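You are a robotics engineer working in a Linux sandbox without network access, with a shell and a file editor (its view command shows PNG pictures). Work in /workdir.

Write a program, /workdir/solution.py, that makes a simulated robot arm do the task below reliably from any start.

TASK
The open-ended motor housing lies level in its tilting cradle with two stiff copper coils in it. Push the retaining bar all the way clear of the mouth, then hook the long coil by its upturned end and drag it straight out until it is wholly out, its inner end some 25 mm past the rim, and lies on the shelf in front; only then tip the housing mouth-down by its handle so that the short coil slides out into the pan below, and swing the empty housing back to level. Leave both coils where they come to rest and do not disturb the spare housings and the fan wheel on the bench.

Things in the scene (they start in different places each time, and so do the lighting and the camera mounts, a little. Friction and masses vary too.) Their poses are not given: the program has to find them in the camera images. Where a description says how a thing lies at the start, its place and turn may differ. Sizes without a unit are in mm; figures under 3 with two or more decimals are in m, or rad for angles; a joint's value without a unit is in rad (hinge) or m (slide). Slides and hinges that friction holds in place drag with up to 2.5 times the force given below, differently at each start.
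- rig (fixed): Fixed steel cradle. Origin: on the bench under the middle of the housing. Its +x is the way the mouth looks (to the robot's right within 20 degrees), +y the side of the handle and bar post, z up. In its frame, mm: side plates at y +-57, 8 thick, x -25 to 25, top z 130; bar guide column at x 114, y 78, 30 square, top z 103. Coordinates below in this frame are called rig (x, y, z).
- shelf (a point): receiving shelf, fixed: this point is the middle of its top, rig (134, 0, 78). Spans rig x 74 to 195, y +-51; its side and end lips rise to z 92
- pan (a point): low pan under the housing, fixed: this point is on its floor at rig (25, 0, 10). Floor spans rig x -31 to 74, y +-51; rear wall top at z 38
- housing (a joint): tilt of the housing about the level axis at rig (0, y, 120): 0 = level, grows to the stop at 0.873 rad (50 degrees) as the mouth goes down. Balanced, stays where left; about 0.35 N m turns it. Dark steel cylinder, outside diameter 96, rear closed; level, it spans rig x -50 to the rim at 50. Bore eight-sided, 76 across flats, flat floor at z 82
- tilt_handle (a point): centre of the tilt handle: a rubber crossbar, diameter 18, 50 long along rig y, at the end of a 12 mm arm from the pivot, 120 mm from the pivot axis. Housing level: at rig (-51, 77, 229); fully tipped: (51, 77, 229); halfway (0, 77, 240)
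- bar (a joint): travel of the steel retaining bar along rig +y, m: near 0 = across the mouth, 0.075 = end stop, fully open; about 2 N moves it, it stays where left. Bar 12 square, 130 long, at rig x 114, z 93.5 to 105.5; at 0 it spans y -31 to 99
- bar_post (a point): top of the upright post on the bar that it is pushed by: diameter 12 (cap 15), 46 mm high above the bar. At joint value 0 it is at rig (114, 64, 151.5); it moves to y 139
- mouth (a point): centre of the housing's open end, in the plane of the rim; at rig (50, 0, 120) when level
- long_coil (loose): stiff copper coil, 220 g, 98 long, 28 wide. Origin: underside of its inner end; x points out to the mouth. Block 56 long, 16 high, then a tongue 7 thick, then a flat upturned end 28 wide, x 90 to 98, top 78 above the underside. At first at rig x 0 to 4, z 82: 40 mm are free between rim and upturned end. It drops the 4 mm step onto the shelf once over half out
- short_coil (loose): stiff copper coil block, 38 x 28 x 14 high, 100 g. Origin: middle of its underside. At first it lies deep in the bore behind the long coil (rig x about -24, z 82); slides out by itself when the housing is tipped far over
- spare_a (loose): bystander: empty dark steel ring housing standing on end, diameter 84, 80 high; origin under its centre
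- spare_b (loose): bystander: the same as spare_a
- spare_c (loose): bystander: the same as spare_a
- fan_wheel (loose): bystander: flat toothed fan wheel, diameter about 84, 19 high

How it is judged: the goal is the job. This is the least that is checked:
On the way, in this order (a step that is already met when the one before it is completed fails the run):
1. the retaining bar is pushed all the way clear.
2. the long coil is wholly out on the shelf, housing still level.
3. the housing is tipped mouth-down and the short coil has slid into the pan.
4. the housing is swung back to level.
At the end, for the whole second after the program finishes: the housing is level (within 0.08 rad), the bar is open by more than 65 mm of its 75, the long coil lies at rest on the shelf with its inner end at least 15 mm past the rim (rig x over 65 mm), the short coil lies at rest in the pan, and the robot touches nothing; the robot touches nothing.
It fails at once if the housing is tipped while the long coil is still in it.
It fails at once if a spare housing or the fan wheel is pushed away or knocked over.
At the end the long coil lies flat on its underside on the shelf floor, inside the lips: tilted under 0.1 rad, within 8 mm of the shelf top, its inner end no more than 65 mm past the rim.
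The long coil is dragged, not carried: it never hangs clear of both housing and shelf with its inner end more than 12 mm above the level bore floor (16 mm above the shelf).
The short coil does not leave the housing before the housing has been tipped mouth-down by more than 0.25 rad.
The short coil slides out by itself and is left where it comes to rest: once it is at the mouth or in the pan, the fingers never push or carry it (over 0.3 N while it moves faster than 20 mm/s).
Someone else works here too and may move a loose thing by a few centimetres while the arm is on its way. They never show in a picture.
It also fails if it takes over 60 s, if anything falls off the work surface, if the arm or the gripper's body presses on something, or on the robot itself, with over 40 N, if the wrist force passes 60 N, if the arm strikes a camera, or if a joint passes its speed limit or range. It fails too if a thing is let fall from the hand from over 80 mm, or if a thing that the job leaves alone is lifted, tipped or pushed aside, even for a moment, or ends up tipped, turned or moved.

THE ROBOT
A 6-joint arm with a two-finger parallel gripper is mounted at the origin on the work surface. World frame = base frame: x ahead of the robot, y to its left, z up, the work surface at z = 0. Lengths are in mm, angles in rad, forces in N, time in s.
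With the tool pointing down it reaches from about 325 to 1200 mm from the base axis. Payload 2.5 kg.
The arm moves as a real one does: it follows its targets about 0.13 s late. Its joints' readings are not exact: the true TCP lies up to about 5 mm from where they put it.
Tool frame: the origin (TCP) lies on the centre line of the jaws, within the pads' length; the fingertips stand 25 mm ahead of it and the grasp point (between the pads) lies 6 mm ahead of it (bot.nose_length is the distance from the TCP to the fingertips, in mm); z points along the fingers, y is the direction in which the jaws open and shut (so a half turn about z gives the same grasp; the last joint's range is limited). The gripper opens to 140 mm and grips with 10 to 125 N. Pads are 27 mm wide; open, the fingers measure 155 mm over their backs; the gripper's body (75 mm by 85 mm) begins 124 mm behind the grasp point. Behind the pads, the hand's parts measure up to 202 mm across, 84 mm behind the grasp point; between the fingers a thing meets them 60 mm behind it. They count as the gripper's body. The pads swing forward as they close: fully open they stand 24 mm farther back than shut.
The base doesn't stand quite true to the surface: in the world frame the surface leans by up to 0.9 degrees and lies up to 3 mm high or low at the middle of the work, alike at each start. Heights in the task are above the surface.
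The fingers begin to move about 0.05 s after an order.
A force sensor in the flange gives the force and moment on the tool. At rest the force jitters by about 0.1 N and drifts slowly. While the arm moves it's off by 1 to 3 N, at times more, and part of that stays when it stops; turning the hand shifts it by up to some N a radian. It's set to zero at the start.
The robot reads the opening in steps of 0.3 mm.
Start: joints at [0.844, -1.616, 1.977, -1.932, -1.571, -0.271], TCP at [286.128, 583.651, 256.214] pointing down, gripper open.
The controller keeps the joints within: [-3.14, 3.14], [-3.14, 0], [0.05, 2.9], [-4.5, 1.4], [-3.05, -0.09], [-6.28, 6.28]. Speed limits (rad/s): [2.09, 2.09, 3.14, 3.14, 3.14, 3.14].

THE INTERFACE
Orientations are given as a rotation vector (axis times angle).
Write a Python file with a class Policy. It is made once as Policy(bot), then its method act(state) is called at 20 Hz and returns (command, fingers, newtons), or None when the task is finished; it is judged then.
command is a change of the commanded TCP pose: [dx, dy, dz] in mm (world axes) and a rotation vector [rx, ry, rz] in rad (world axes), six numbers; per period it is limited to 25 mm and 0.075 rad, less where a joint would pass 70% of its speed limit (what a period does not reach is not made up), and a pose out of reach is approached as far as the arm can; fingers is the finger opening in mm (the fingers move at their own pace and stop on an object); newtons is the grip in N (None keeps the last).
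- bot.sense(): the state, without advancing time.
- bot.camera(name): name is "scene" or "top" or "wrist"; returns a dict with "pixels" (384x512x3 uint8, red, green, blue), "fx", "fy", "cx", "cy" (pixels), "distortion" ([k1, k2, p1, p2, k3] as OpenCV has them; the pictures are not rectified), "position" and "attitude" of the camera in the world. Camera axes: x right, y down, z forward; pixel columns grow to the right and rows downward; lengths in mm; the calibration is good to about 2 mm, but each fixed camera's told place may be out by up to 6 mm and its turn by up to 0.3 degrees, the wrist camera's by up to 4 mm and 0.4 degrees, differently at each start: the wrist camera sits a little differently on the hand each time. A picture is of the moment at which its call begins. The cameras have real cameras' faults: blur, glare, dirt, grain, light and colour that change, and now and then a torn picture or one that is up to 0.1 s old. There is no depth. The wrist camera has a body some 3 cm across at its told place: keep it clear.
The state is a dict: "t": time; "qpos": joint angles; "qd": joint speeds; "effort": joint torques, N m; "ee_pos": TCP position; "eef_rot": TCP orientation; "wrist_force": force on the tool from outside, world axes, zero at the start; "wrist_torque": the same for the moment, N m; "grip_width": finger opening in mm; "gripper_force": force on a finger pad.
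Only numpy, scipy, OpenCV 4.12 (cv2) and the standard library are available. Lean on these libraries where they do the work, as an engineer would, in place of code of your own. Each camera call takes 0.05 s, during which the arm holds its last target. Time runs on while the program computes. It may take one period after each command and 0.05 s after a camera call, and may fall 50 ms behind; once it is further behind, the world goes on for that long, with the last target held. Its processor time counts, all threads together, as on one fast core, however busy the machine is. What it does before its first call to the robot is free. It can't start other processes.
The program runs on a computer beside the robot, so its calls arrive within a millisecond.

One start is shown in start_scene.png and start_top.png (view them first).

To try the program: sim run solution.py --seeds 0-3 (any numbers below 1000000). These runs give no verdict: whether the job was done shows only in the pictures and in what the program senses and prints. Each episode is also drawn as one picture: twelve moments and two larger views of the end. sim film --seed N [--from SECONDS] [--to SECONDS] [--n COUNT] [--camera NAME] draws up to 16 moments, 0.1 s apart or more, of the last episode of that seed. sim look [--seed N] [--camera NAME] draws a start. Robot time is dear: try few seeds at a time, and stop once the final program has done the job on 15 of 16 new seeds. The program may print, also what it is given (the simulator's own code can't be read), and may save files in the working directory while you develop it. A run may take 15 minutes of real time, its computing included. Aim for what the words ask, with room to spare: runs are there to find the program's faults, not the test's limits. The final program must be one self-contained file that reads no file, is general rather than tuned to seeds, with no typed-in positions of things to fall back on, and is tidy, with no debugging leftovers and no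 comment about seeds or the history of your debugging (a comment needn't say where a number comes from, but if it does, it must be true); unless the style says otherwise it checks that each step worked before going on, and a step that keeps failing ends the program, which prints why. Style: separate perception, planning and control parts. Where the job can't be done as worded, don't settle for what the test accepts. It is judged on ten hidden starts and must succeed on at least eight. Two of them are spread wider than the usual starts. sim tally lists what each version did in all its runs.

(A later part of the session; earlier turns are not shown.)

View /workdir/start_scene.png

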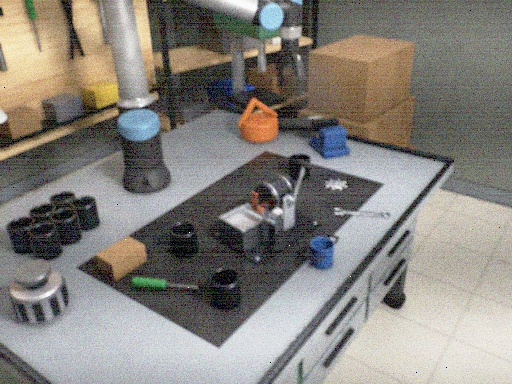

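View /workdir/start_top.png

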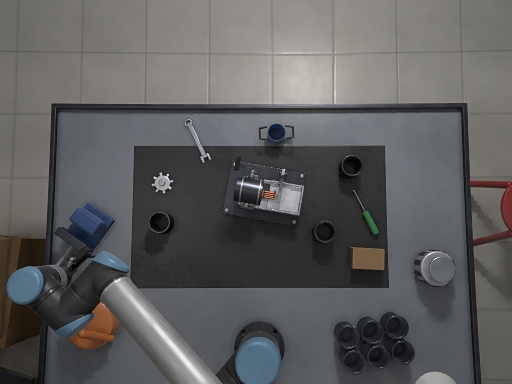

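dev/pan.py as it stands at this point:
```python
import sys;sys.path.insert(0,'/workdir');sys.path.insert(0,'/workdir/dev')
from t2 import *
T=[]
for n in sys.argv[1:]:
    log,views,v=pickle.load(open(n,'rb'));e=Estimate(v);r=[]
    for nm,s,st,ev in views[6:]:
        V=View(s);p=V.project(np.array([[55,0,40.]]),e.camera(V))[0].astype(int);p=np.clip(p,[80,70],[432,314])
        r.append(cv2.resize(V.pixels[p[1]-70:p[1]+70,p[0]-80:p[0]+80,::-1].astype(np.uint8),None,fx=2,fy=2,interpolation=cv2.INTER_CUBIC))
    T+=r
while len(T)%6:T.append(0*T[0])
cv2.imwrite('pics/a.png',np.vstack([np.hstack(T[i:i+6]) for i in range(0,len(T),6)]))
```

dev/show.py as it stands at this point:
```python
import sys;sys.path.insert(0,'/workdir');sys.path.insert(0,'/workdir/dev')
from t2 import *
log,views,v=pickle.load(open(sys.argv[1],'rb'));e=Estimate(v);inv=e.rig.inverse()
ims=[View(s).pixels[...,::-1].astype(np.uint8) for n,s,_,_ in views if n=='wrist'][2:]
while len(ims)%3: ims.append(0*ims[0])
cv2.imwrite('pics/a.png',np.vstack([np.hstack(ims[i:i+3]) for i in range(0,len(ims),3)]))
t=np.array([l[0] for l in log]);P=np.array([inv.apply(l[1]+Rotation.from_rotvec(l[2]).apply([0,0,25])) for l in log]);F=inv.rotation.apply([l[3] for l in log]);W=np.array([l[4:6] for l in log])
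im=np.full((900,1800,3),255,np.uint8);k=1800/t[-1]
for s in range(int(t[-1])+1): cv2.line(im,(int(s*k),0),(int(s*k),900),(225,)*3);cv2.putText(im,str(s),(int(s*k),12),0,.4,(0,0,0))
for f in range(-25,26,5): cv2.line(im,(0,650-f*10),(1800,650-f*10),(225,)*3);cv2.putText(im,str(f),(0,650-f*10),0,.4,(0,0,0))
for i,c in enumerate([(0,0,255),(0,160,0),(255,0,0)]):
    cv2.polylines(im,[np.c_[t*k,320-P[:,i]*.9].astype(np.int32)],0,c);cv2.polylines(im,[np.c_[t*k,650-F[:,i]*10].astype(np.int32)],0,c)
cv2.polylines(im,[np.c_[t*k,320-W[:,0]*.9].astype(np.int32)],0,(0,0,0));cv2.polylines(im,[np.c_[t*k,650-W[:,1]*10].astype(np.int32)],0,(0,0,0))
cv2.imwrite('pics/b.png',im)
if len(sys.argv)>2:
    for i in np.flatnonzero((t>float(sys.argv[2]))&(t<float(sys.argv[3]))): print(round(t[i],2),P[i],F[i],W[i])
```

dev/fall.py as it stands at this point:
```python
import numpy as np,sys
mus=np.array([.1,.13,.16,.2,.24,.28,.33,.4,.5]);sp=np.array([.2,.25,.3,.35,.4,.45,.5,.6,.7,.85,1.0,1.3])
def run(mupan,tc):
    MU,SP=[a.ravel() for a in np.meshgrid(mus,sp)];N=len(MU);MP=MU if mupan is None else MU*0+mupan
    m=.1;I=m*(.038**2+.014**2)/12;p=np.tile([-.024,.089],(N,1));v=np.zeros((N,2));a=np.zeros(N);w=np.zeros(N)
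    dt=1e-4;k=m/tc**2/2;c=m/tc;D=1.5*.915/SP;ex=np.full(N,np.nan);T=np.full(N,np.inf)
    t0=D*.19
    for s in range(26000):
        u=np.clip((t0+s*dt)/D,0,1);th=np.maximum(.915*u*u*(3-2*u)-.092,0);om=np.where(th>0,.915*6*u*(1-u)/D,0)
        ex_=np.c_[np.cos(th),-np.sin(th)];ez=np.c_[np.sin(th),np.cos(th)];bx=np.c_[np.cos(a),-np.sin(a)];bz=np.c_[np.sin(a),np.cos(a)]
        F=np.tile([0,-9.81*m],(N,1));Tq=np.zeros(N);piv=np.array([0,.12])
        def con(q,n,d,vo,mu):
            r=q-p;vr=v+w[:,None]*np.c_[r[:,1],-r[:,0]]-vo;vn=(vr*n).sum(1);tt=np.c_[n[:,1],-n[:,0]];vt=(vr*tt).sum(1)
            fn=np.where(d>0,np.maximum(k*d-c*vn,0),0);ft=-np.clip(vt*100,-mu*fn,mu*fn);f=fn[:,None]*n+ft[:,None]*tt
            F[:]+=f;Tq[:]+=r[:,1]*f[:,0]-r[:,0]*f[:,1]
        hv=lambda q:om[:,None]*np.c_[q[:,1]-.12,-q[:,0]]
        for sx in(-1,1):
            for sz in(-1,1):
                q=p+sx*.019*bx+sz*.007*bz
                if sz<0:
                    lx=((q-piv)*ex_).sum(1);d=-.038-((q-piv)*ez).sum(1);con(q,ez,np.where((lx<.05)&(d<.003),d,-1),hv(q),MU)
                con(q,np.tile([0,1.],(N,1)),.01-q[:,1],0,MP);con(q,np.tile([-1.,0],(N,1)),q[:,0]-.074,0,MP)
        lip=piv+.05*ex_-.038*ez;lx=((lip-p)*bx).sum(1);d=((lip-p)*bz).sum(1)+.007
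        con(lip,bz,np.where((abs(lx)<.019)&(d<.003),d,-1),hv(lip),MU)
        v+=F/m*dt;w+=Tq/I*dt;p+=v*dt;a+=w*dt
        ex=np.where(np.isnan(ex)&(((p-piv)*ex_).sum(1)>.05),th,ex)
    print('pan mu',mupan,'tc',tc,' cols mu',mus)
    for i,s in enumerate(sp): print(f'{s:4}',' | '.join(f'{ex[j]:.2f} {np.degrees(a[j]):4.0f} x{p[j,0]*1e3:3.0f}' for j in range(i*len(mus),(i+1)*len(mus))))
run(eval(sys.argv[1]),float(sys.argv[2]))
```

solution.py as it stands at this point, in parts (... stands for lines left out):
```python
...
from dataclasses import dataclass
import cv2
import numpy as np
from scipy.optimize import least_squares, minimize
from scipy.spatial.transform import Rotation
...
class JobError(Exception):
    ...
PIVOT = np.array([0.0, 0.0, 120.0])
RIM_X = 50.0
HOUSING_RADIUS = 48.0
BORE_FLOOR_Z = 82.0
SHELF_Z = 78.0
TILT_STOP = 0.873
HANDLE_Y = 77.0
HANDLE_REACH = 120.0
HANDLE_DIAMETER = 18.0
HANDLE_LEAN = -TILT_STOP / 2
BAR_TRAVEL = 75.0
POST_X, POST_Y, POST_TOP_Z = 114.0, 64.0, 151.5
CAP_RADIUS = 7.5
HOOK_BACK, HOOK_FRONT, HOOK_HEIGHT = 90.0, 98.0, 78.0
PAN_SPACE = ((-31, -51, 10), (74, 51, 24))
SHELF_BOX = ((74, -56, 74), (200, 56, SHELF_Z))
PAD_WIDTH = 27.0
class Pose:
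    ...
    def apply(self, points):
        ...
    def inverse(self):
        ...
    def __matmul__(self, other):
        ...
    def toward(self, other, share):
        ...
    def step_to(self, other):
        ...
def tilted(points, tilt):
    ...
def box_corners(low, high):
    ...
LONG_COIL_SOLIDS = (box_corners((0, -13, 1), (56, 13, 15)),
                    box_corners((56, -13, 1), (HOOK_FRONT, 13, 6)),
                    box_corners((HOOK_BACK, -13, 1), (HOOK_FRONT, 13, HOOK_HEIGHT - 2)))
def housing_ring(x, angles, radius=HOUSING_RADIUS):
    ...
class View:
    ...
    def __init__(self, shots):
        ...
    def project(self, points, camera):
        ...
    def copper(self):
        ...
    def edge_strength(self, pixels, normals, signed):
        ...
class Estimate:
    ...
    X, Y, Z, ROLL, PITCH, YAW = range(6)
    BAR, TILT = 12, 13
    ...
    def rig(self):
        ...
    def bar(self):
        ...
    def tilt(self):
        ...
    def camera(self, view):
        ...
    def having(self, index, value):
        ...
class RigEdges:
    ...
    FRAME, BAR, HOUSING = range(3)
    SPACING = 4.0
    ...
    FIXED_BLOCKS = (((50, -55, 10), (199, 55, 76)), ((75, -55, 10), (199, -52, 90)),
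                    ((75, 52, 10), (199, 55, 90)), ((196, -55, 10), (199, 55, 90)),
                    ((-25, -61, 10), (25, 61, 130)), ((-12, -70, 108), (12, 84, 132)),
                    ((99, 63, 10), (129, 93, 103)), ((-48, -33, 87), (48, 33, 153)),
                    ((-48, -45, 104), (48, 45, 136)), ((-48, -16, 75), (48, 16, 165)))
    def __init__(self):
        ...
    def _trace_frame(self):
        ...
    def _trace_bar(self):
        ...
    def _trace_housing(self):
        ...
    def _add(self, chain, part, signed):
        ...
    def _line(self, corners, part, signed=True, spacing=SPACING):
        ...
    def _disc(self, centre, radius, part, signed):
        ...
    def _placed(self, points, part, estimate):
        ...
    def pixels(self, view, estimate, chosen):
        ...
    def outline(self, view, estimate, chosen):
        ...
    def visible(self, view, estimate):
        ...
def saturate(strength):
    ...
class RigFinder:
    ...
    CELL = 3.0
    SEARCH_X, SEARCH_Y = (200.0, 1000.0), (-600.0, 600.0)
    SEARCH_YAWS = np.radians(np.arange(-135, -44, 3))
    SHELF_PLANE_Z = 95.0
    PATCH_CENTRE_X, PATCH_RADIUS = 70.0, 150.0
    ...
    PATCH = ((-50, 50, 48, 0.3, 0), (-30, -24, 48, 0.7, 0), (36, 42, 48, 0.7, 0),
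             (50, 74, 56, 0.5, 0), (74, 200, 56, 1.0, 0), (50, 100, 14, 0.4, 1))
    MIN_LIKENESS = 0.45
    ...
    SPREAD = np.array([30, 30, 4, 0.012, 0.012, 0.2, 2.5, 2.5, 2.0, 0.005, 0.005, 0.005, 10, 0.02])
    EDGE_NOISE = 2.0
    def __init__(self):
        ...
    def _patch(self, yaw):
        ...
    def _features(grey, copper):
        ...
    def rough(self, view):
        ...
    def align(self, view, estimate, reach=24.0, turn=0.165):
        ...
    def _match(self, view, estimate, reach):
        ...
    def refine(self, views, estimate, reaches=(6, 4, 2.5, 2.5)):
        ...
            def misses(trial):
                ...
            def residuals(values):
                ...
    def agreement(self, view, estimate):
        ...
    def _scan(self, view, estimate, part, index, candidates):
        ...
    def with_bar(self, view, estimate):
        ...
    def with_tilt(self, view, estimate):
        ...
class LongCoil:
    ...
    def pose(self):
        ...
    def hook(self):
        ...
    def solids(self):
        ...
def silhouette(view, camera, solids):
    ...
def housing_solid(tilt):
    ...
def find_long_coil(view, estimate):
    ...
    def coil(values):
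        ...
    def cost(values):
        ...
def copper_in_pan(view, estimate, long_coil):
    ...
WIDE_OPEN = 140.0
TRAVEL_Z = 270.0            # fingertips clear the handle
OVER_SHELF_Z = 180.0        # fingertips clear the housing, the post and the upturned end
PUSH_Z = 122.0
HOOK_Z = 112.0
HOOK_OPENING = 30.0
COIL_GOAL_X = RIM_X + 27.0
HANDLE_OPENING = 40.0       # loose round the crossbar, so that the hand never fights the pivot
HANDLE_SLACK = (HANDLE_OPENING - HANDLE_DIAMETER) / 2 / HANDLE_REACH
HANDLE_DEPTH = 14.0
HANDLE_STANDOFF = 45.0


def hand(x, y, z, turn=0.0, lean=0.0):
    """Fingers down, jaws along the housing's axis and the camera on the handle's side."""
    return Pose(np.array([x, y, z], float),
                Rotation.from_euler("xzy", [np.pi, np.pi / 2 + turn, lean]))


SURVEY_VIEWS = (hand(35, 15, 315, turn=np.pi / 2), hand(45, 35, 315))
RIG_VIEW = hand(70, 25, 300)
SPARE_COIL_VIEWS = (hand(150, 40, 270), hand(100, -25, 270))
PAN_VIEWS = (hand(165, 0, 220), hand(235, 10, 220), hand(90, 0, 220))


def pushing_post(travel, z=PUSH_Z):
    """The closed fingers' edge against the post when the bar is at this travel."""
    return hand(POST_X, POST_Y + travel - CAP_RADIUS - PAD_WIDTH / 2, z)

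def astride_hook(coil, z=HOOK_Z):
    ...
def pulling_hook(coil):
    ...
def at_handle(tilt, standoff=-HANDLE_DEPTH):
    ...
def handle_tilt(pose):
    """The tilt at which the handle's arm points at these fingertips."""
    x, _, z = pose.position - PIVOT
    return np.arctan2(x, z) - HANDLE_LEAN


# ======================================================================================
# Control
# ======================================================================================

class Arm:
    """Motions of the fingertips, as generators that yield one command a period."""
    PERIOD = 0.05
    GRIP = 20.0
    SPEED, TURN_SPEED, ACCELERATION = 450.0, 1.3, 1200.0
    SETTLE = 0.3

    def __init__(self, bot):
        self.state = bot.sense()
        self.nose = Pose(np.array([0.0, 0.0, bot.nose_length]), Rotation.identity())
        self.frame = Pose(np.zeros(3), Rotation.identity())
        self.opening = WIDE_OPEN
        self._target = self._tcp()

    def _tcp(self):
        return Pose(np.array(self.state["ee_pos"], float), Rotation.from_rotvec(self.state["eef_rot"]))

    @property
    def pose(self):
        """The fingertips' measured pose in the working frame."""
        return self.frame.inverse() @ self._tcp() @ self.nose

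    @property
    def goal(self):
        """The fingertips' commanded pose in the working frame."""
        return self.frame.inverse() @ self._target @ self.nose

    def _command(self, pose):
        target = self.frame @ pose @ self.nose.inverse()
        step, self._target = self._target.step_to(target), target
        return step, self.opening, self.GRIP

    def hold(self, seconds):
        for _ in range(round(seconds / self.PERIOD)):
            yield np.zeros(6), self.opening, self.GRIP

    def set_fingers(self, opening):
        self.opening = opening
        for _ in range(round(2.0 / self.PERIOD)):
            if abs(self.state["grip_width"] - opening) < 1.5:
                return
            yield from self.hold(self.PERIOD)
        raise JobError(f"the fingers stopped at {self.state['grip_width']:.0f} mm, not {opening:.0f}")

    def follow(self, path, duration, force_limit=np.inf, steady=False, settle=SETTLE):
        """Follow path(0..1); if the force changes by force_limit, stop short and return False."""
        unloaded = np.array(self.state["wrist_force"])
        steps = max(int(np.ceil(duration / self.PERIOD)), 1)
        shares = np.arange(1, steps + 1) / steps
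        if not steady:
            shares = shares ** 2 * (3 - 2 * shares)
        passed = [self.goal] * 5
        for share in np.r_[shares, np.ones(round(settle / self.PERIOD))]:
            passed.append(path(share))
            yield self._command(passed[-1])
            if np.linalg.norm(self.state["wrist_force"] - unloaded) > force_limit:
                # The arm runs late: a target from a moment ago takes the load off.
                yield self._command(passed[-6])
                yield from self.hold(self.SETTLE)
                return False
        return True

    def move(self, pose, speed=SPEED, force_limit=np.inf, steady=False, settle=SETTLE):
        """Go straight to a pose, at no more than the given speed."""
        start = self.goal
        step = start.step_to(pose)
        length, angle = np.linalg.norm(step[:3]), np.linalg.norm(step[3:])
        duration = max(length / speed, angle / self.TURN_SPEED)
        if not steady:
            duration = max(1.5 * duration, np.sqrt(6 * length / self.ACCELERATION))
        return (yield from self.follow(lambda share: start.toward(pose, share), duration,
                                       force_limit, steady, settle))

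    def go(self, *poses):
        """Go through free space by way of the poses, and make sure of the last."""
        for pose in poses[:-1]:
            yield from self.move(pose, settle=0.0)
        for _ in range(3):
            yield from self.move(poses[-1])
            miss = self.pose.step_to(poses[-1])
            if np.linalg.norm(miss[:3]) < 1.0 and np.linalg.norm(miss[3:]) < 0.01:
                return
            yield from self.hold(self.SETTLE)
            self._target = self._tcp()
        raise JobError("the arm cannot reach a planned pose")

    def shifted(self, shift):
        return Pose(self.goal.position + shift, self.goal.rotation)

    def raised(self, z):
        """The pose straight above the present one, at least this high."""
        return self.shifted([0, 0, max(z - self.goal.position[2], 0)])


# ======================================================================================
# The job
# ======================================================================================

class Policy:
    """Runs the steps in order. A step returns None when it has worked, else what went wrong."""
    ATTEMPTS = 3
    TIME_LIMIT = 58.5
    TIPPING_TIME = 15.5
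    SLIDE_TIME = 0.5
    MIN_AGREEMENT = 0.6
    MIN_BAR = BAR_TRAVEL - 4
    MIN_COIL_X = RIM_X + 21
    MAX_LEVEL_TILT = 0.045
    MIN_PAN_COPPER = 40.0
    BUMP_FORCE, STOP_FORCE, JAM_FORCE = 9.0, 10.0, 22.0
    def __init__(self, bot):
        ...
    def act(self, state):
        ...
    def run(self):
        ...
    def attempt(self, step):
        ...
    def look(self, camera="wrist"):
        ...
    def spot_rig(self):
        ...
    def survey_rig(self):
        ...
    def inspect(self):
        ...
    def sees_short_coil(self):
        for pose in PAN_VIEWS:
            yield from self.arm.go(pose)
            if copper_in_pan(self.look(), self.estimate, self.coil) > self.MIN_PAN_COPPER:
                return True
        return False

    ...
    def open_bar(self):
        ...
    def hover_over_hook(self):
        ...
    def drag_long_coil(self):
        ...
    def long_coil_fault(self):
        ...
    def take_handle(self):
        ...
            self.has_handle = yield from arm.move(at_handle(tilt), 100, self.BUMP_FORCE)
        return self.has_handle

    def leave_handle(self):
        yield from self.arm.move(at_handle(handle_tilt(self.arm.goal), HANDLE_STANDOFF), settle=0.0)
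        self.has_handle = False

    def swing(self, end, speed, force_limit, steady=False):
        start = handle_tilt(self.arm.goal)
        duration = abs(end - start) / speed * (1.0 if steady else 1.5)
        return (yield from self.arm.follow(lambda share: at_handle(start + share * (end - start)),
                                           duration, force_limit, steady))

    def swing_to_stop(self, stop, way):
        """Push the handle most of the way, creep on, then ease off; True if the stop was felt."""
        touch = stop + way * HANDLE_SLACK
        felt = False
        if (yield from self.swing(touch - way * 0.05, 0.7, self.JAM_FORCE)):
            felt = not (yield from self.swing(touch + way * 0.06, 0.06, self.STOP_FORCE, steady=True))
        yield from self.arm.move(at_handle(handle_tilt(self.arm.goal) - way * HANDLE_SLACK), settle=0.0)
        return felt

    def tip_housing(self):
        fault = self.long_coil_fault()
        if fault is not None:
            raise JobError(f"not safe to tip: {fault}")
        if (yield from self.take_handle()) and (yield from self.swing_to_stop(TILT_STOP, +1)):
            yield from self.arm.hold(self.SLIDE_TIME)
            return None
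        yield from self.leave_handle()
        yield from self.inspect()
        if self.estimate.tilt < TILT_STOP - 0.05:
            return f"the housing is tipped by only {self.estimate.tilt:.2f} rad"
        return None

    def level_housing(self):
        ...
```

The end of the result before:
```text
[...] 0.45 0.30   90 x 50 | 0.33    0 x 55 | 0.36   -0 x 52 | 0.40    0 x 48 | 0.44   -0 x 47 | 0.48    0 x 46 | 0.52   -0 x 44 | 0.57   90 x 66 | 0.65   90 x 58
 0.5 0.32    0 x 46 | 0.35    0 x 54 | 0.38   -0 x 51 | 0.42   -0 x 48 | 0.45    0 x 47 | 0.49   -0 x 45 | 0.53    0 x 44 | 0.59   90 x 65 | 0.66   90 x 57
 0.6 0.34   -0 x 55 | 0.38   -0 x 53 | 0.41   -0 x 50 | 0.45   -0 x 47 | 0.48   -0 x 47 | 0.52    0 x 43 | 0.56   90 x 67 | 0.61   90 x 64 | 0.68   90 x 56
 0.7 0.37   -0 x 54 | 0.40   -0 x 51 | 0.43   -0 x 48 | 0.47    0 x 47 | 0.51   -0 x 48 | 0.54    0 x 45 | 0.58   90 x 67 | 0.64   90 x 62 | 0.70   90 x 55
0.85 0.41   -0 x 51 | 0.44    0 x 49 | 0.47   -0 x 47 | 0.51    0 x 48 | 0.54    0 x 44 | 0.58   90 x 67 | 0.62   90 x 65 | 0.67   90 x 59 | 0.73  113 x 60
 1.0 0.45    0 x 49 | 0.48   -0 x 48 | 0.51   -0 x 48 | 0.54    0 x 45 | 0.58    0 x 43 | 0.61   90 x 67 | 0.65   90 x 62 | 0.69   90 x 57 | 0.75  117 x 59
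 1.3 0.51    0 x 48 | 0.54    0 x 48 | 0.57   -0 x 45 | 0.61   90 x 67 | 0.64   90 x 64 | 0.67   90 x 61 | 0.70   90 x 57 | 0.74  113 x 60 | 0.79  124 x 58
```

```bash
cd /workdir; python3 - <<'E'
s=open('dev/fall.py').read()
s=s.replace("mus=np.array([.1,.13,.16,.2,.24,.28,.33,.4,.5]);sp=np.array([.2,.25,.3,.35,.4,.45,.5,.6,.7,.85,1.0,1.3])","mus=np.array([.1,.12,.14,.16,.18,.2,.22,.24,.26,.28,.3,.33,.36]);C=[(h,s) for s in (.5,.7,.9,1.2) for h in (.36,.4,.44,.48,.52,.56,.6,.66)];sp=np.arange(len(C))")
s=s.replace("D=1.5*.915/SP;","H=np.array(C)[SP.astype(int),0]+.092;D=1.5*H/np.array(C)[SP.astype(int),1];")
s=s.replace("th=np.maximum(.915*u*u*(3-2*u)-.092,0);om=np.where(th>0,.915*6*u*(1-u)/D,0)","th=np.maximum(H*u*u*(3-2*u)-.092,0);om=np.where(th>0,H*6*u*(1-u)/D,0)")
s=s[:s.index("    print('pan mu'")]+"""    for i,s in enumerate(C): print(s if mupan is None and tc==.002 else '',''.join('?' if p[j,1]>.04 else '.' if abs(a[j])<.1 else '|' for j in range(i*len(mus),(i+1)*len(mus))))
run(eval(sys.argv[1]),float(sys.argv[2]))
"""
open('dev/fall2.py','w').write(s)
E
(python3 dev/fall2.py None 0.002 >dev/f1 & python3 dev/fall2.py 0.4 0.002 >dev/f2 & python3 dev/fall2.py None 0.003 > dev/f3 & python3 dev/fall2.py None 0.004 > dev/f4; wait); paste dev/f[1-4]
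```

```text
(0.36, 0.5) |||......||||	 |||.......|||	 ||.......||||	 ||.....||||||
(0.4, 0.5) ||........|||	 ||.........||	 |.....|||||||	 |...|||||||||
(0.44, 0.5) |.......|..||	 |...........|	 |......||||||	 |..||||||||||
(0.48, 0.5) |.......|||..	 |............	 |....||||||||	 |.|||||||||||
(0.52, 0.5) |......||||..	 |............	 |.....|||||..	 |.|||||||||..
(0.56, 0.5) |......||....	 |............	 |...|.||||...	 |.|||||||||..
(0.6, 0.5) |.......|....	 |............	 |...||||||...	 |.||||||||...
(0.66, 0.5) |............	 |............	 |...|||||....	 |.||||||||...
(0.36, 0.7) .........||||	 ..........|||	 .........||||	 ........|||||
(0.4, 0.7) ...........||	 ...........||	 ........|||||	 |||||||||||||
(0.44, 0.7) ........|..||	 ............|	 .||||||||||||	 |||||||||||||
(0.48, 0.7) .......|||.|.	 .............	 |||||||||||||	 |||||||||||||
(0.52, 0.7) .............	 .............	 ||||||||||...	 |||||||||||..
(0.56, 0.7) ....||.......	 .............	 ||||||||.....	 |||||||||....
(0.6, 0.7) ...||........	 .............	 ||||||||....|	 ||||||||....|
(0.66, 0.7) ...||.......|	 ............|	 |||||||.....|	 |||||||.....|
(0.36, 0.9) .........||||	 ..........|||	 .........||||	 |.......|||||
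(0.4, 0.9) ...........||	 ...........||	 |||.......|||	 |||||||||||||
(0.44, 0.9) ||||........|	 ............|	 ||||||||..|||	 |||||||||||||
(0.48, 0.9) |||||||.|...|	 .............	 ||||||||||...	 |||||||||||||
(0.52, 0.9) ||||||.......	 .............	 |||||||||....	 |||||||||||..
(0.56, 0.9) |||||........	 .............	 |||||||......	 |||||||......
(0.6, 0.9) |||||........	 .............	 ||||||......|	 ||||||......|
(0.66, 0.9) ||||........|	 ............|	 |||||......||	 ||||||.....||
(0.36, 1.2) ..........|||	 ..........|||	 .........||||	 ........|||||
(0.4, 1.2) |..........||	 ...........||	 ||.......||||	 |||||...|||||
(0.44, 1.2) |||.........|	 ............|	 |||||.|....||	 |||||||||||||
(0.48, 1.2) ||||||.......	 .............	 |||||||||.|..	 |||||||||||||
(0.52, 1.2) |||||||......	 .............	 |||||||||....	 ||||||||||...
(0.56, 1.2) ||||.........	 .............	 ||||||.......	 ||||||.......
(0.6, 1.2) |||.........|	 ............|	 ||||........|	 ||||.......||
(0.66, 1.2) ||..........|	 ..........|||	 |||........||	 |||........||
```

```bash
cd /workdir; python3 - <<'E'
s=open('dev/fall2.py').read()
s=s.replace("C=[(h,s) for s in (.5,.7,.9,1.2) for h in (.36,.4,.44,.48,.52,.56,.6,.66)]","C=[(h,s,T,s2) for s in (.6,.9) for h in (.33,.36,.38) for T in (0,.15,.3,.5) for s2 in (.6,1.0)]")
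s=s.replace("        ex_=","        CC=np.array(C)[SP.astype(int)] if s==0 else CC;H2=.823-CC[:,0];D2=1.5*H2/CC[:,3];u=np.clip((t0+s*dt-D-CC[:,2])/D2,0,1);th=th+H2*u*u*(3-2*u);om=om+H2*6*u*(1-u)/D2\n        ex_=")
s=s.replace("range(26000)","range(24000)").replace("for j in range(i*len(mus),(i+1)*len(mus))))","for j in range(i*len(mus),(i+1)*len(mus))),round(np.nanmin(ex[i*len(mus):(i+1)*len(mus)]),2))")
open('dev/fall3.py','w').write(s)
E
(python3 dev/fall3.py None 0.002 >dev/f1 & python3 dev/fall3.py 0.4 0.002 >dev/f2 & python3 dev/fall3.py None 0.003 > dev/f3 & python3 dev/fall3.py None 0.004 > dev/f4; wait); paste dev/f[1-4]
```

```text
(0.33, 0.6, 0, 0.6) |||||...||..| 0.31	 |||||.......| 0.31	 |||||...|||.| 0.31	 ||||...||||.| 0.31
(0.33, 0.6, 0, 1.0) ||||........| 0.31	 ||||.......|| 0.31	 ||||...|....| 0.31	 ||||..|||.||| 0.31
(0.33, 0.6, 0.15, 0.6) |||||||.|||.. 0.31	 |||||||...|.. 0.31	 |||||||.|||.| 0.31	 |||||||.|||.| 0.31
(0.33, 0.6, 0.15, 1.0) |||||||.||... 0.31	 |||||||...... 0.31	 |||||||.||..| 0.31	 ||||||..||||| 0.31
(0.33, 0.6, 0.3, 0.6) |||||||||||.. 0.31	 |||||||..||.. 0.31	 ||||||||||||| 0.31	 ||||||||||||| 0.31
(0.33, 0.6, 0.3, 1.0) ||||||||||... 0.31	 |||||||...... 0.31	 ||||||||||..| 0.31	 ||||||||||.|| 0.31
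(0.33, 0.6, 0.5, 0.6) ||||||||||||. 0.31	 |||||||..|||. 0.31	 ||||||||||||| 0.31	 ||||||||||||| 0.31
(0.33, 0.6, 0.5, 1.0) |||||||||||.| 0.31	 |||||||..||.| 0.31	 |||||||||||.| 0.31	 ||||||||||||| 0.31
(0.36, 0.6, 0, 0.6) |........||.| 0.32	 |...........| 0.32	 |.......|||.| 0.32	 |......||||.| 0.32
(0.36, 0.6, 0, 1.0) |............ 0.32	 |............ 0.32	 |.......|..|| 0.32	 |......||..|| 0.32
(0.36, 0.6, 0.15, 0.6) |........||.| 0.32	 |...........| 0.32	 |........||.| 0.32	 |.......|||.| 0.32
(0.36, 0.6, 0.15, 1.0) |.........||| 0.32	 |.........||| 0.32	 |........||.| 0.32	 |........|||| 0.32
(0.36, 0.6, 0.3, 0.6) |........|||| 0.32	 |.........||| 0.32	 |........|||| 0.32	 |.......||||| 0.32
(0.36, 0.6, 0.3, 1.0) |........|||| 0.32	 |..........|| 0.32	 |........|||| 0.32	 |.......||||| 0.32
(0.36, 0.6, 0.5, 0.6) |........|||| 0.32	 |.........||| 0.32	 |........|||| 0.32	 |.......||||| 0.32
(0.36, 0.6, 0.5, 1.0) |........|||| 0.32	 |.........||| 0.32	 |........|||| 0.32	 |.......||||| 0.32
(0.38, 0.6, 0, 0.6) ..........||| 0.33	 ...........|| 0.33	 .........||.. 0.33	 ...||||||||.| 0.33
(0.38, 0.6, 0, 1.0) ............. 0.33	 ............. 0.33	 .........|.|| 0.33	 ...|||..||.|| 0.33
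(0.38, 0.6, 0.15, 0.6) ..........||| 0.33	 ...........|| 0.33	 .........|||| 0.33	 ...|||||||||| 0.33
(0.38, 0.6, 0.15, 1.0) ............. 0.33	 ............. 0.33	 .........||.| 0.33	 ...||||||||.| 0.33
(0.38, 0.6, 0.3, 0.6) ..........||| 0.33	 ...........|| 0.33	 .........|||| 0.33	 ...|||||||||| 0.33
(0.38, 0.6, 0.3, 1.0) ..........||| 0.33	 ...........|| 0.33	 .........|||| 0.33	 ...|||||||||| 0.33
(0.38, 0.6, 0.5, 0.6) ..........||| 0.33	 ...........|| 0.33	 .........|||| 0.33	 ...|||||||||| 0.33
(0.38, 0.6, 0.5, 1.0) ..........||| 0.33	 ...........|| 0.33	 .........|||| 0.33	 ...|||||||||| 0.33
(0.33, 0.9, 0, 0.6) ||.......|... 0.33	 |||.......... 0.33	 ||......||..| 0.33	 |......|||..| 0.33
(0.33, 0.9, 0, 1.0) |...........| 0.33	 |..........|| 0.33	 |..........|| 0.33	 .....|||..||| 0.33
(0.33, 0.9, 0.15, 0.6) ||||||..|||.| 0.33	 ||||||......| 0.33	 |||||...|||.| 0.33	 |||||..||||.| 0.33
(0.33, 0.9, 0.15, 1.0) |||||........ 0.33	 |||||........ 0.33	 |||||...|..|| 0.33	 ||||...||.||| 0.33
(0.33, 0.9, 0.3, 0.6) ||||||||.||.. 0.33	 |||||||..||.. 0.33	 ||||||||||||| 0.33	 ||||||||||||| 0.33
(0.33, 0.9, 0.3, 1.0) ||||||||.|... 0.33	 |||||||....|. 0.33	 ||||||||.|..| 0.33	 |||||||.||.|| 0.33
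(0.33, 0.9, 0.5, 0.6) ||||||||||||| 0.33	 |||||||..|||| 0.33	 ||||||||||||| 0.33	 ||||||||||||| 0.33
(0.33, 0.9, 0.5, 1.0) |||||||||||.| 0.33	 |||||||..||.| 0.33	 ||||||||||||| 0.33	 ||||||||||||| 0.33
(0.36, 0.9, 0, 0.6) .........|... 0.36	 ............. 0.36	 ........|||.| 0.36	 |......||||.| 0.36
(0.36, 0.9, 0, 1.0) ............. 0.36	 ............. 0.36	 ...........|| 0.36	 |.....||...|| 0.36
(0.36, 0.9, 0.15, 0.6) .........||.. 0.36	 ............. 0.36	 .........||.| 0.36	 |.......|||.| 0.36
(0.36, 0.9, 0.15, 1.0) ............| 0.36	 ............| 0.36	 .........|.|| 0.36	 |.......||.|| 0.36
(0.36, 0.9, 0.3, 0.6) .........|||| 0.36	 ...........|| 0.36	 .........|||| 0.36	 |.......||||| 0.36
(0.36, 0.9, 0.3, 1.0) .........||.. 0.36	 ............. 0.36	 .........|||| 0.36	 |.......||||| 0.36
(0.36, 0.9, 0.5, 0.6) .........|||| 0.36	 ..........||| 0.36	 .........|||| 0.36	 |.......||||| 0.36
(0.36, 0.9, 0.5, 1.0) .........|||| 0.36	 ..........||| 0.36	 .........|||| 0.36	 |.......||||| 0.36
(0.38, 0.9, 0, 0.6) ............. 0.37	 ............. 0.37	 .........||.| 0.37	 |||....||||.| 0.37
(0.38, 0.9, 0, 1.0) ............. 0.37	 ............. 0.37	 ............| 0.37	 |||...|||..|| 0.37
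(0.38, 0.9, 0.15, 0.6) ..........||| 0.37	 ............| 0.37	 .........|||| 0.37	 |||.....||||| 0.37
(0.38, 0.9, 0.15, 1.0) ............. 0.37	 ............. 0.37	 ..........|.| 0.37	 |||......|||| 0.37
(0.38, 0.9, 0.3, 0.6) .........|||| 0.37	 ...........|| 0.37	 .........|||| 0.37	 |||.....||||| 0.37
(0.38, 0.9, 0.3, 1.0) .........|||| 0.37	 ...........|| 0.37	 .........|||| 0.37	 |||.....||||| 0.37
(0.38, 0.9, 0.5, 0.6) .........|||| 0.37	 ...........|| 0.37	 .........|||| 0.37	 |||.....||||| 0.37
(0.38, 0.9, 0.5, 1.0) .........|||| 0.37	 ...........|| 0.37	 .........|||| 0.37	 |||.....||||| 0.37
```

```bash
cd /workdir; python3 - <<'E'
s=open('solution.py').read()
def rep(a,b):
    global s
    assert a in s,a
    s=s.replace(a,b)
rep("HANDLE_STANDOFF = 45.0\n","HANDLE_STANDOFF = 45.0\nSLIDE_TILT = 0.38           # a halt here lets the short coil leave slowly, so it tends to land flat\n")
rep('''    def swing(self, end, speed, force_limit, steady=False):''','''    def swing(self, end, speed, force_limit, steady=False, settle=Arm.SETTLE):''')
rep("duration, force_limit, steady))\n\n    def swing_to","duration, force_limit, steady, settle))\n\n    def swing_to")
rep("way * 0.05, 0.7,","way * 0.05, self.SWING_SPEED,")
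rep("    SLIDE_TIME = 0.5\n","    SLIDE_TIME = 0.5\n    SWING_SPEED = 0.9\n")
rep('''        if (yield from self.take_handle()) and (yield from self.swing_to_stop(TILT_STOP, +1)):
''','''        halt = max(SLIDE_TILT, self.estimate.tilt - 0.1) + HANDLE_SLACK
        if ((yield from self.take_handle())
                and (yield from self.swing(halt, self.SWING_SPEED, self.JAM_FORCE, settle=0.05))
                and (yield from self.swing_to_stop(TILT_STOP, +1))):
''')
rep('''        for pose in PAN_VIEWS:
            yield from self.arm.go(pose)
''','''        for pose in PAN_VIEWS:
            yield from self.arm.go(pose)
''')
rep("(hand(165, 0, 220), hand(235, 10, 220), hand(90, 0, 220))","(hand(150, 0, 220), hand(90, 0, 220), hand(220, 10, 220))")
open('solution.py','w').write(s)
E
cat solution.py dev/tail.py > dev/dbg.py; sim run dev/dbg.py --seeds 130,118,134,6;  python3 dev/pan.py data/r_424_-68.pkl data/r_602_172.pkl data/r_623_4.pkl data/r_544_127.pkl; cp pics/a.png pics/c.png; python3 dev/show.py data/r_544_127.pkl
```

View /workdir/pics/c.png

View /workdir/pics/b.png

```text
seed 130: ran (55.52 s, 0.67 s of it while the program computed)
  peaks (forces smoothed over 0.04 s; joint_speed as a share of its limit): {'wrist_N': 23.4, 'joint_speed': 0.55}
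  printed:
      agree 0.87
      agree 0.88
      inspect 14.4 [74.75  0.01] [ 3.135 -0.709  0.011]
      inspect 22.4 [74.75  0.01] [75.262 -0.973  0.005]
      stop True 0.044 28.6
      stop True -0.032 32.4
      inspect 34.2 [74.75  0.01] [76.04  -0.723  0.001]
      pan 0
      pan 0
      pan 20
    The short coil does not show in the pan; tipping again
      stop True 0.044 44.8
      stop True -0.032 48.6
      inspect 50.4 [74.75  0.01] [76.04  -0.723  0.001]
      pan 0
      pan 0
      pan 20
    Stopped: the short coil does not show in the pan; no time to tip again
    /workdir/data/r_424_-68.pkl
seed 118: ran (55.46 s, 0.71 s of it while the program computed)
  peaks (forces smoothed over 0.04 s; joint_speed as a share of its limit): {'wrist_N': 20.34, 'joint_speed': 0.4}
  printed:
      agree 0.91
      agree 0.87
      inspect 14.7 [76.25  0.  ] [ 0.764 -1.047  0.014]
      inspect 22.7 [76.25  0.  ] [76.553 -1.334  0.008]
      stop True 0.033 28.7
      stop True -0.029 32.5
      inspect 34.3 [76.25  0.  ] [75.491 -1.02   0.001]
      pan 0
      pan 0
      pan 0
    The short coil does not show in the pan; tipping again
      stop True 0.036 44.8
      stop True -0.029 48.6
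      inspect 50.4 [76.25  0.  ] [76.47  -1.061  0.006]
      pan 0
      pan 0
      pan 0
    Stopped: the short coil does not show in the pan; no time to tip again
    /workdir/data/r_623_4.pkl
seed 134: ran (36.96 s, 0.76 s of it while the program computed)
  peaks (forces smoothed over 0.04 s; joint_speed as a share of its limit): {'wrist_N': 20.01, 'joint_speed': 0.42}
  printed:
      agree 0.86
      agree 0.79
      inspect 14.4 [75.5  -0.01] [ 0.515  0.517 -0.004]
      inspect 22.4 [75.5  -0.01] [76.013  0.507 -0.012]
      stop True 0.033 28.5
      stop True -0.035 32.4
      inspect 34.2 [75.5  -0.01] [76.014  0.24  -0.01 ]
      pan 139
    Done: bar open 76 mm, long coil 26 mm past the rim, short coil in the pan, tilt -0.01 rad
    /workdir/data/r_602_172.pkl
seed 6: ran (39.44 s, 0.64 s of it while the program computed)
  peaks (forces smoothed over 0.04 s; joint_speed as a share of its limit): {'wrist_N': 23.36, 'joint_speed': 0.41}
  printed:
      agree 0.83
      agree 0.87
      inspect 14.2 [74.75  0.  ] [ 2.435 -1.079  0.015]
      inspect 22.1 [74.  0.] [76.545 -0.288  0.001]
      stop True 0.047 28.4
      stop True -0.05 32.5
      inspect 34.4 [74.  0.] [76.687 -0.029 -0.004]
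      pan 29
      pan 0
      pan 419
    Done: bar open 74 mm, long coil 27 mm past the rim, short coil in the pan, tilt 0.00 rad
    /workdir/data/r_544_127.pkl
seed 6 drawn, picture: /workdir/pics/film_28_6.png
seed 118 drawn, picture: /workdir/pics/film_28_118.png
seed 130 drawn, picture: /workdir/pics/film_28_130.png
seed 134 drawn, picture: /workdir/pics/film_28_134.png
4 run
```

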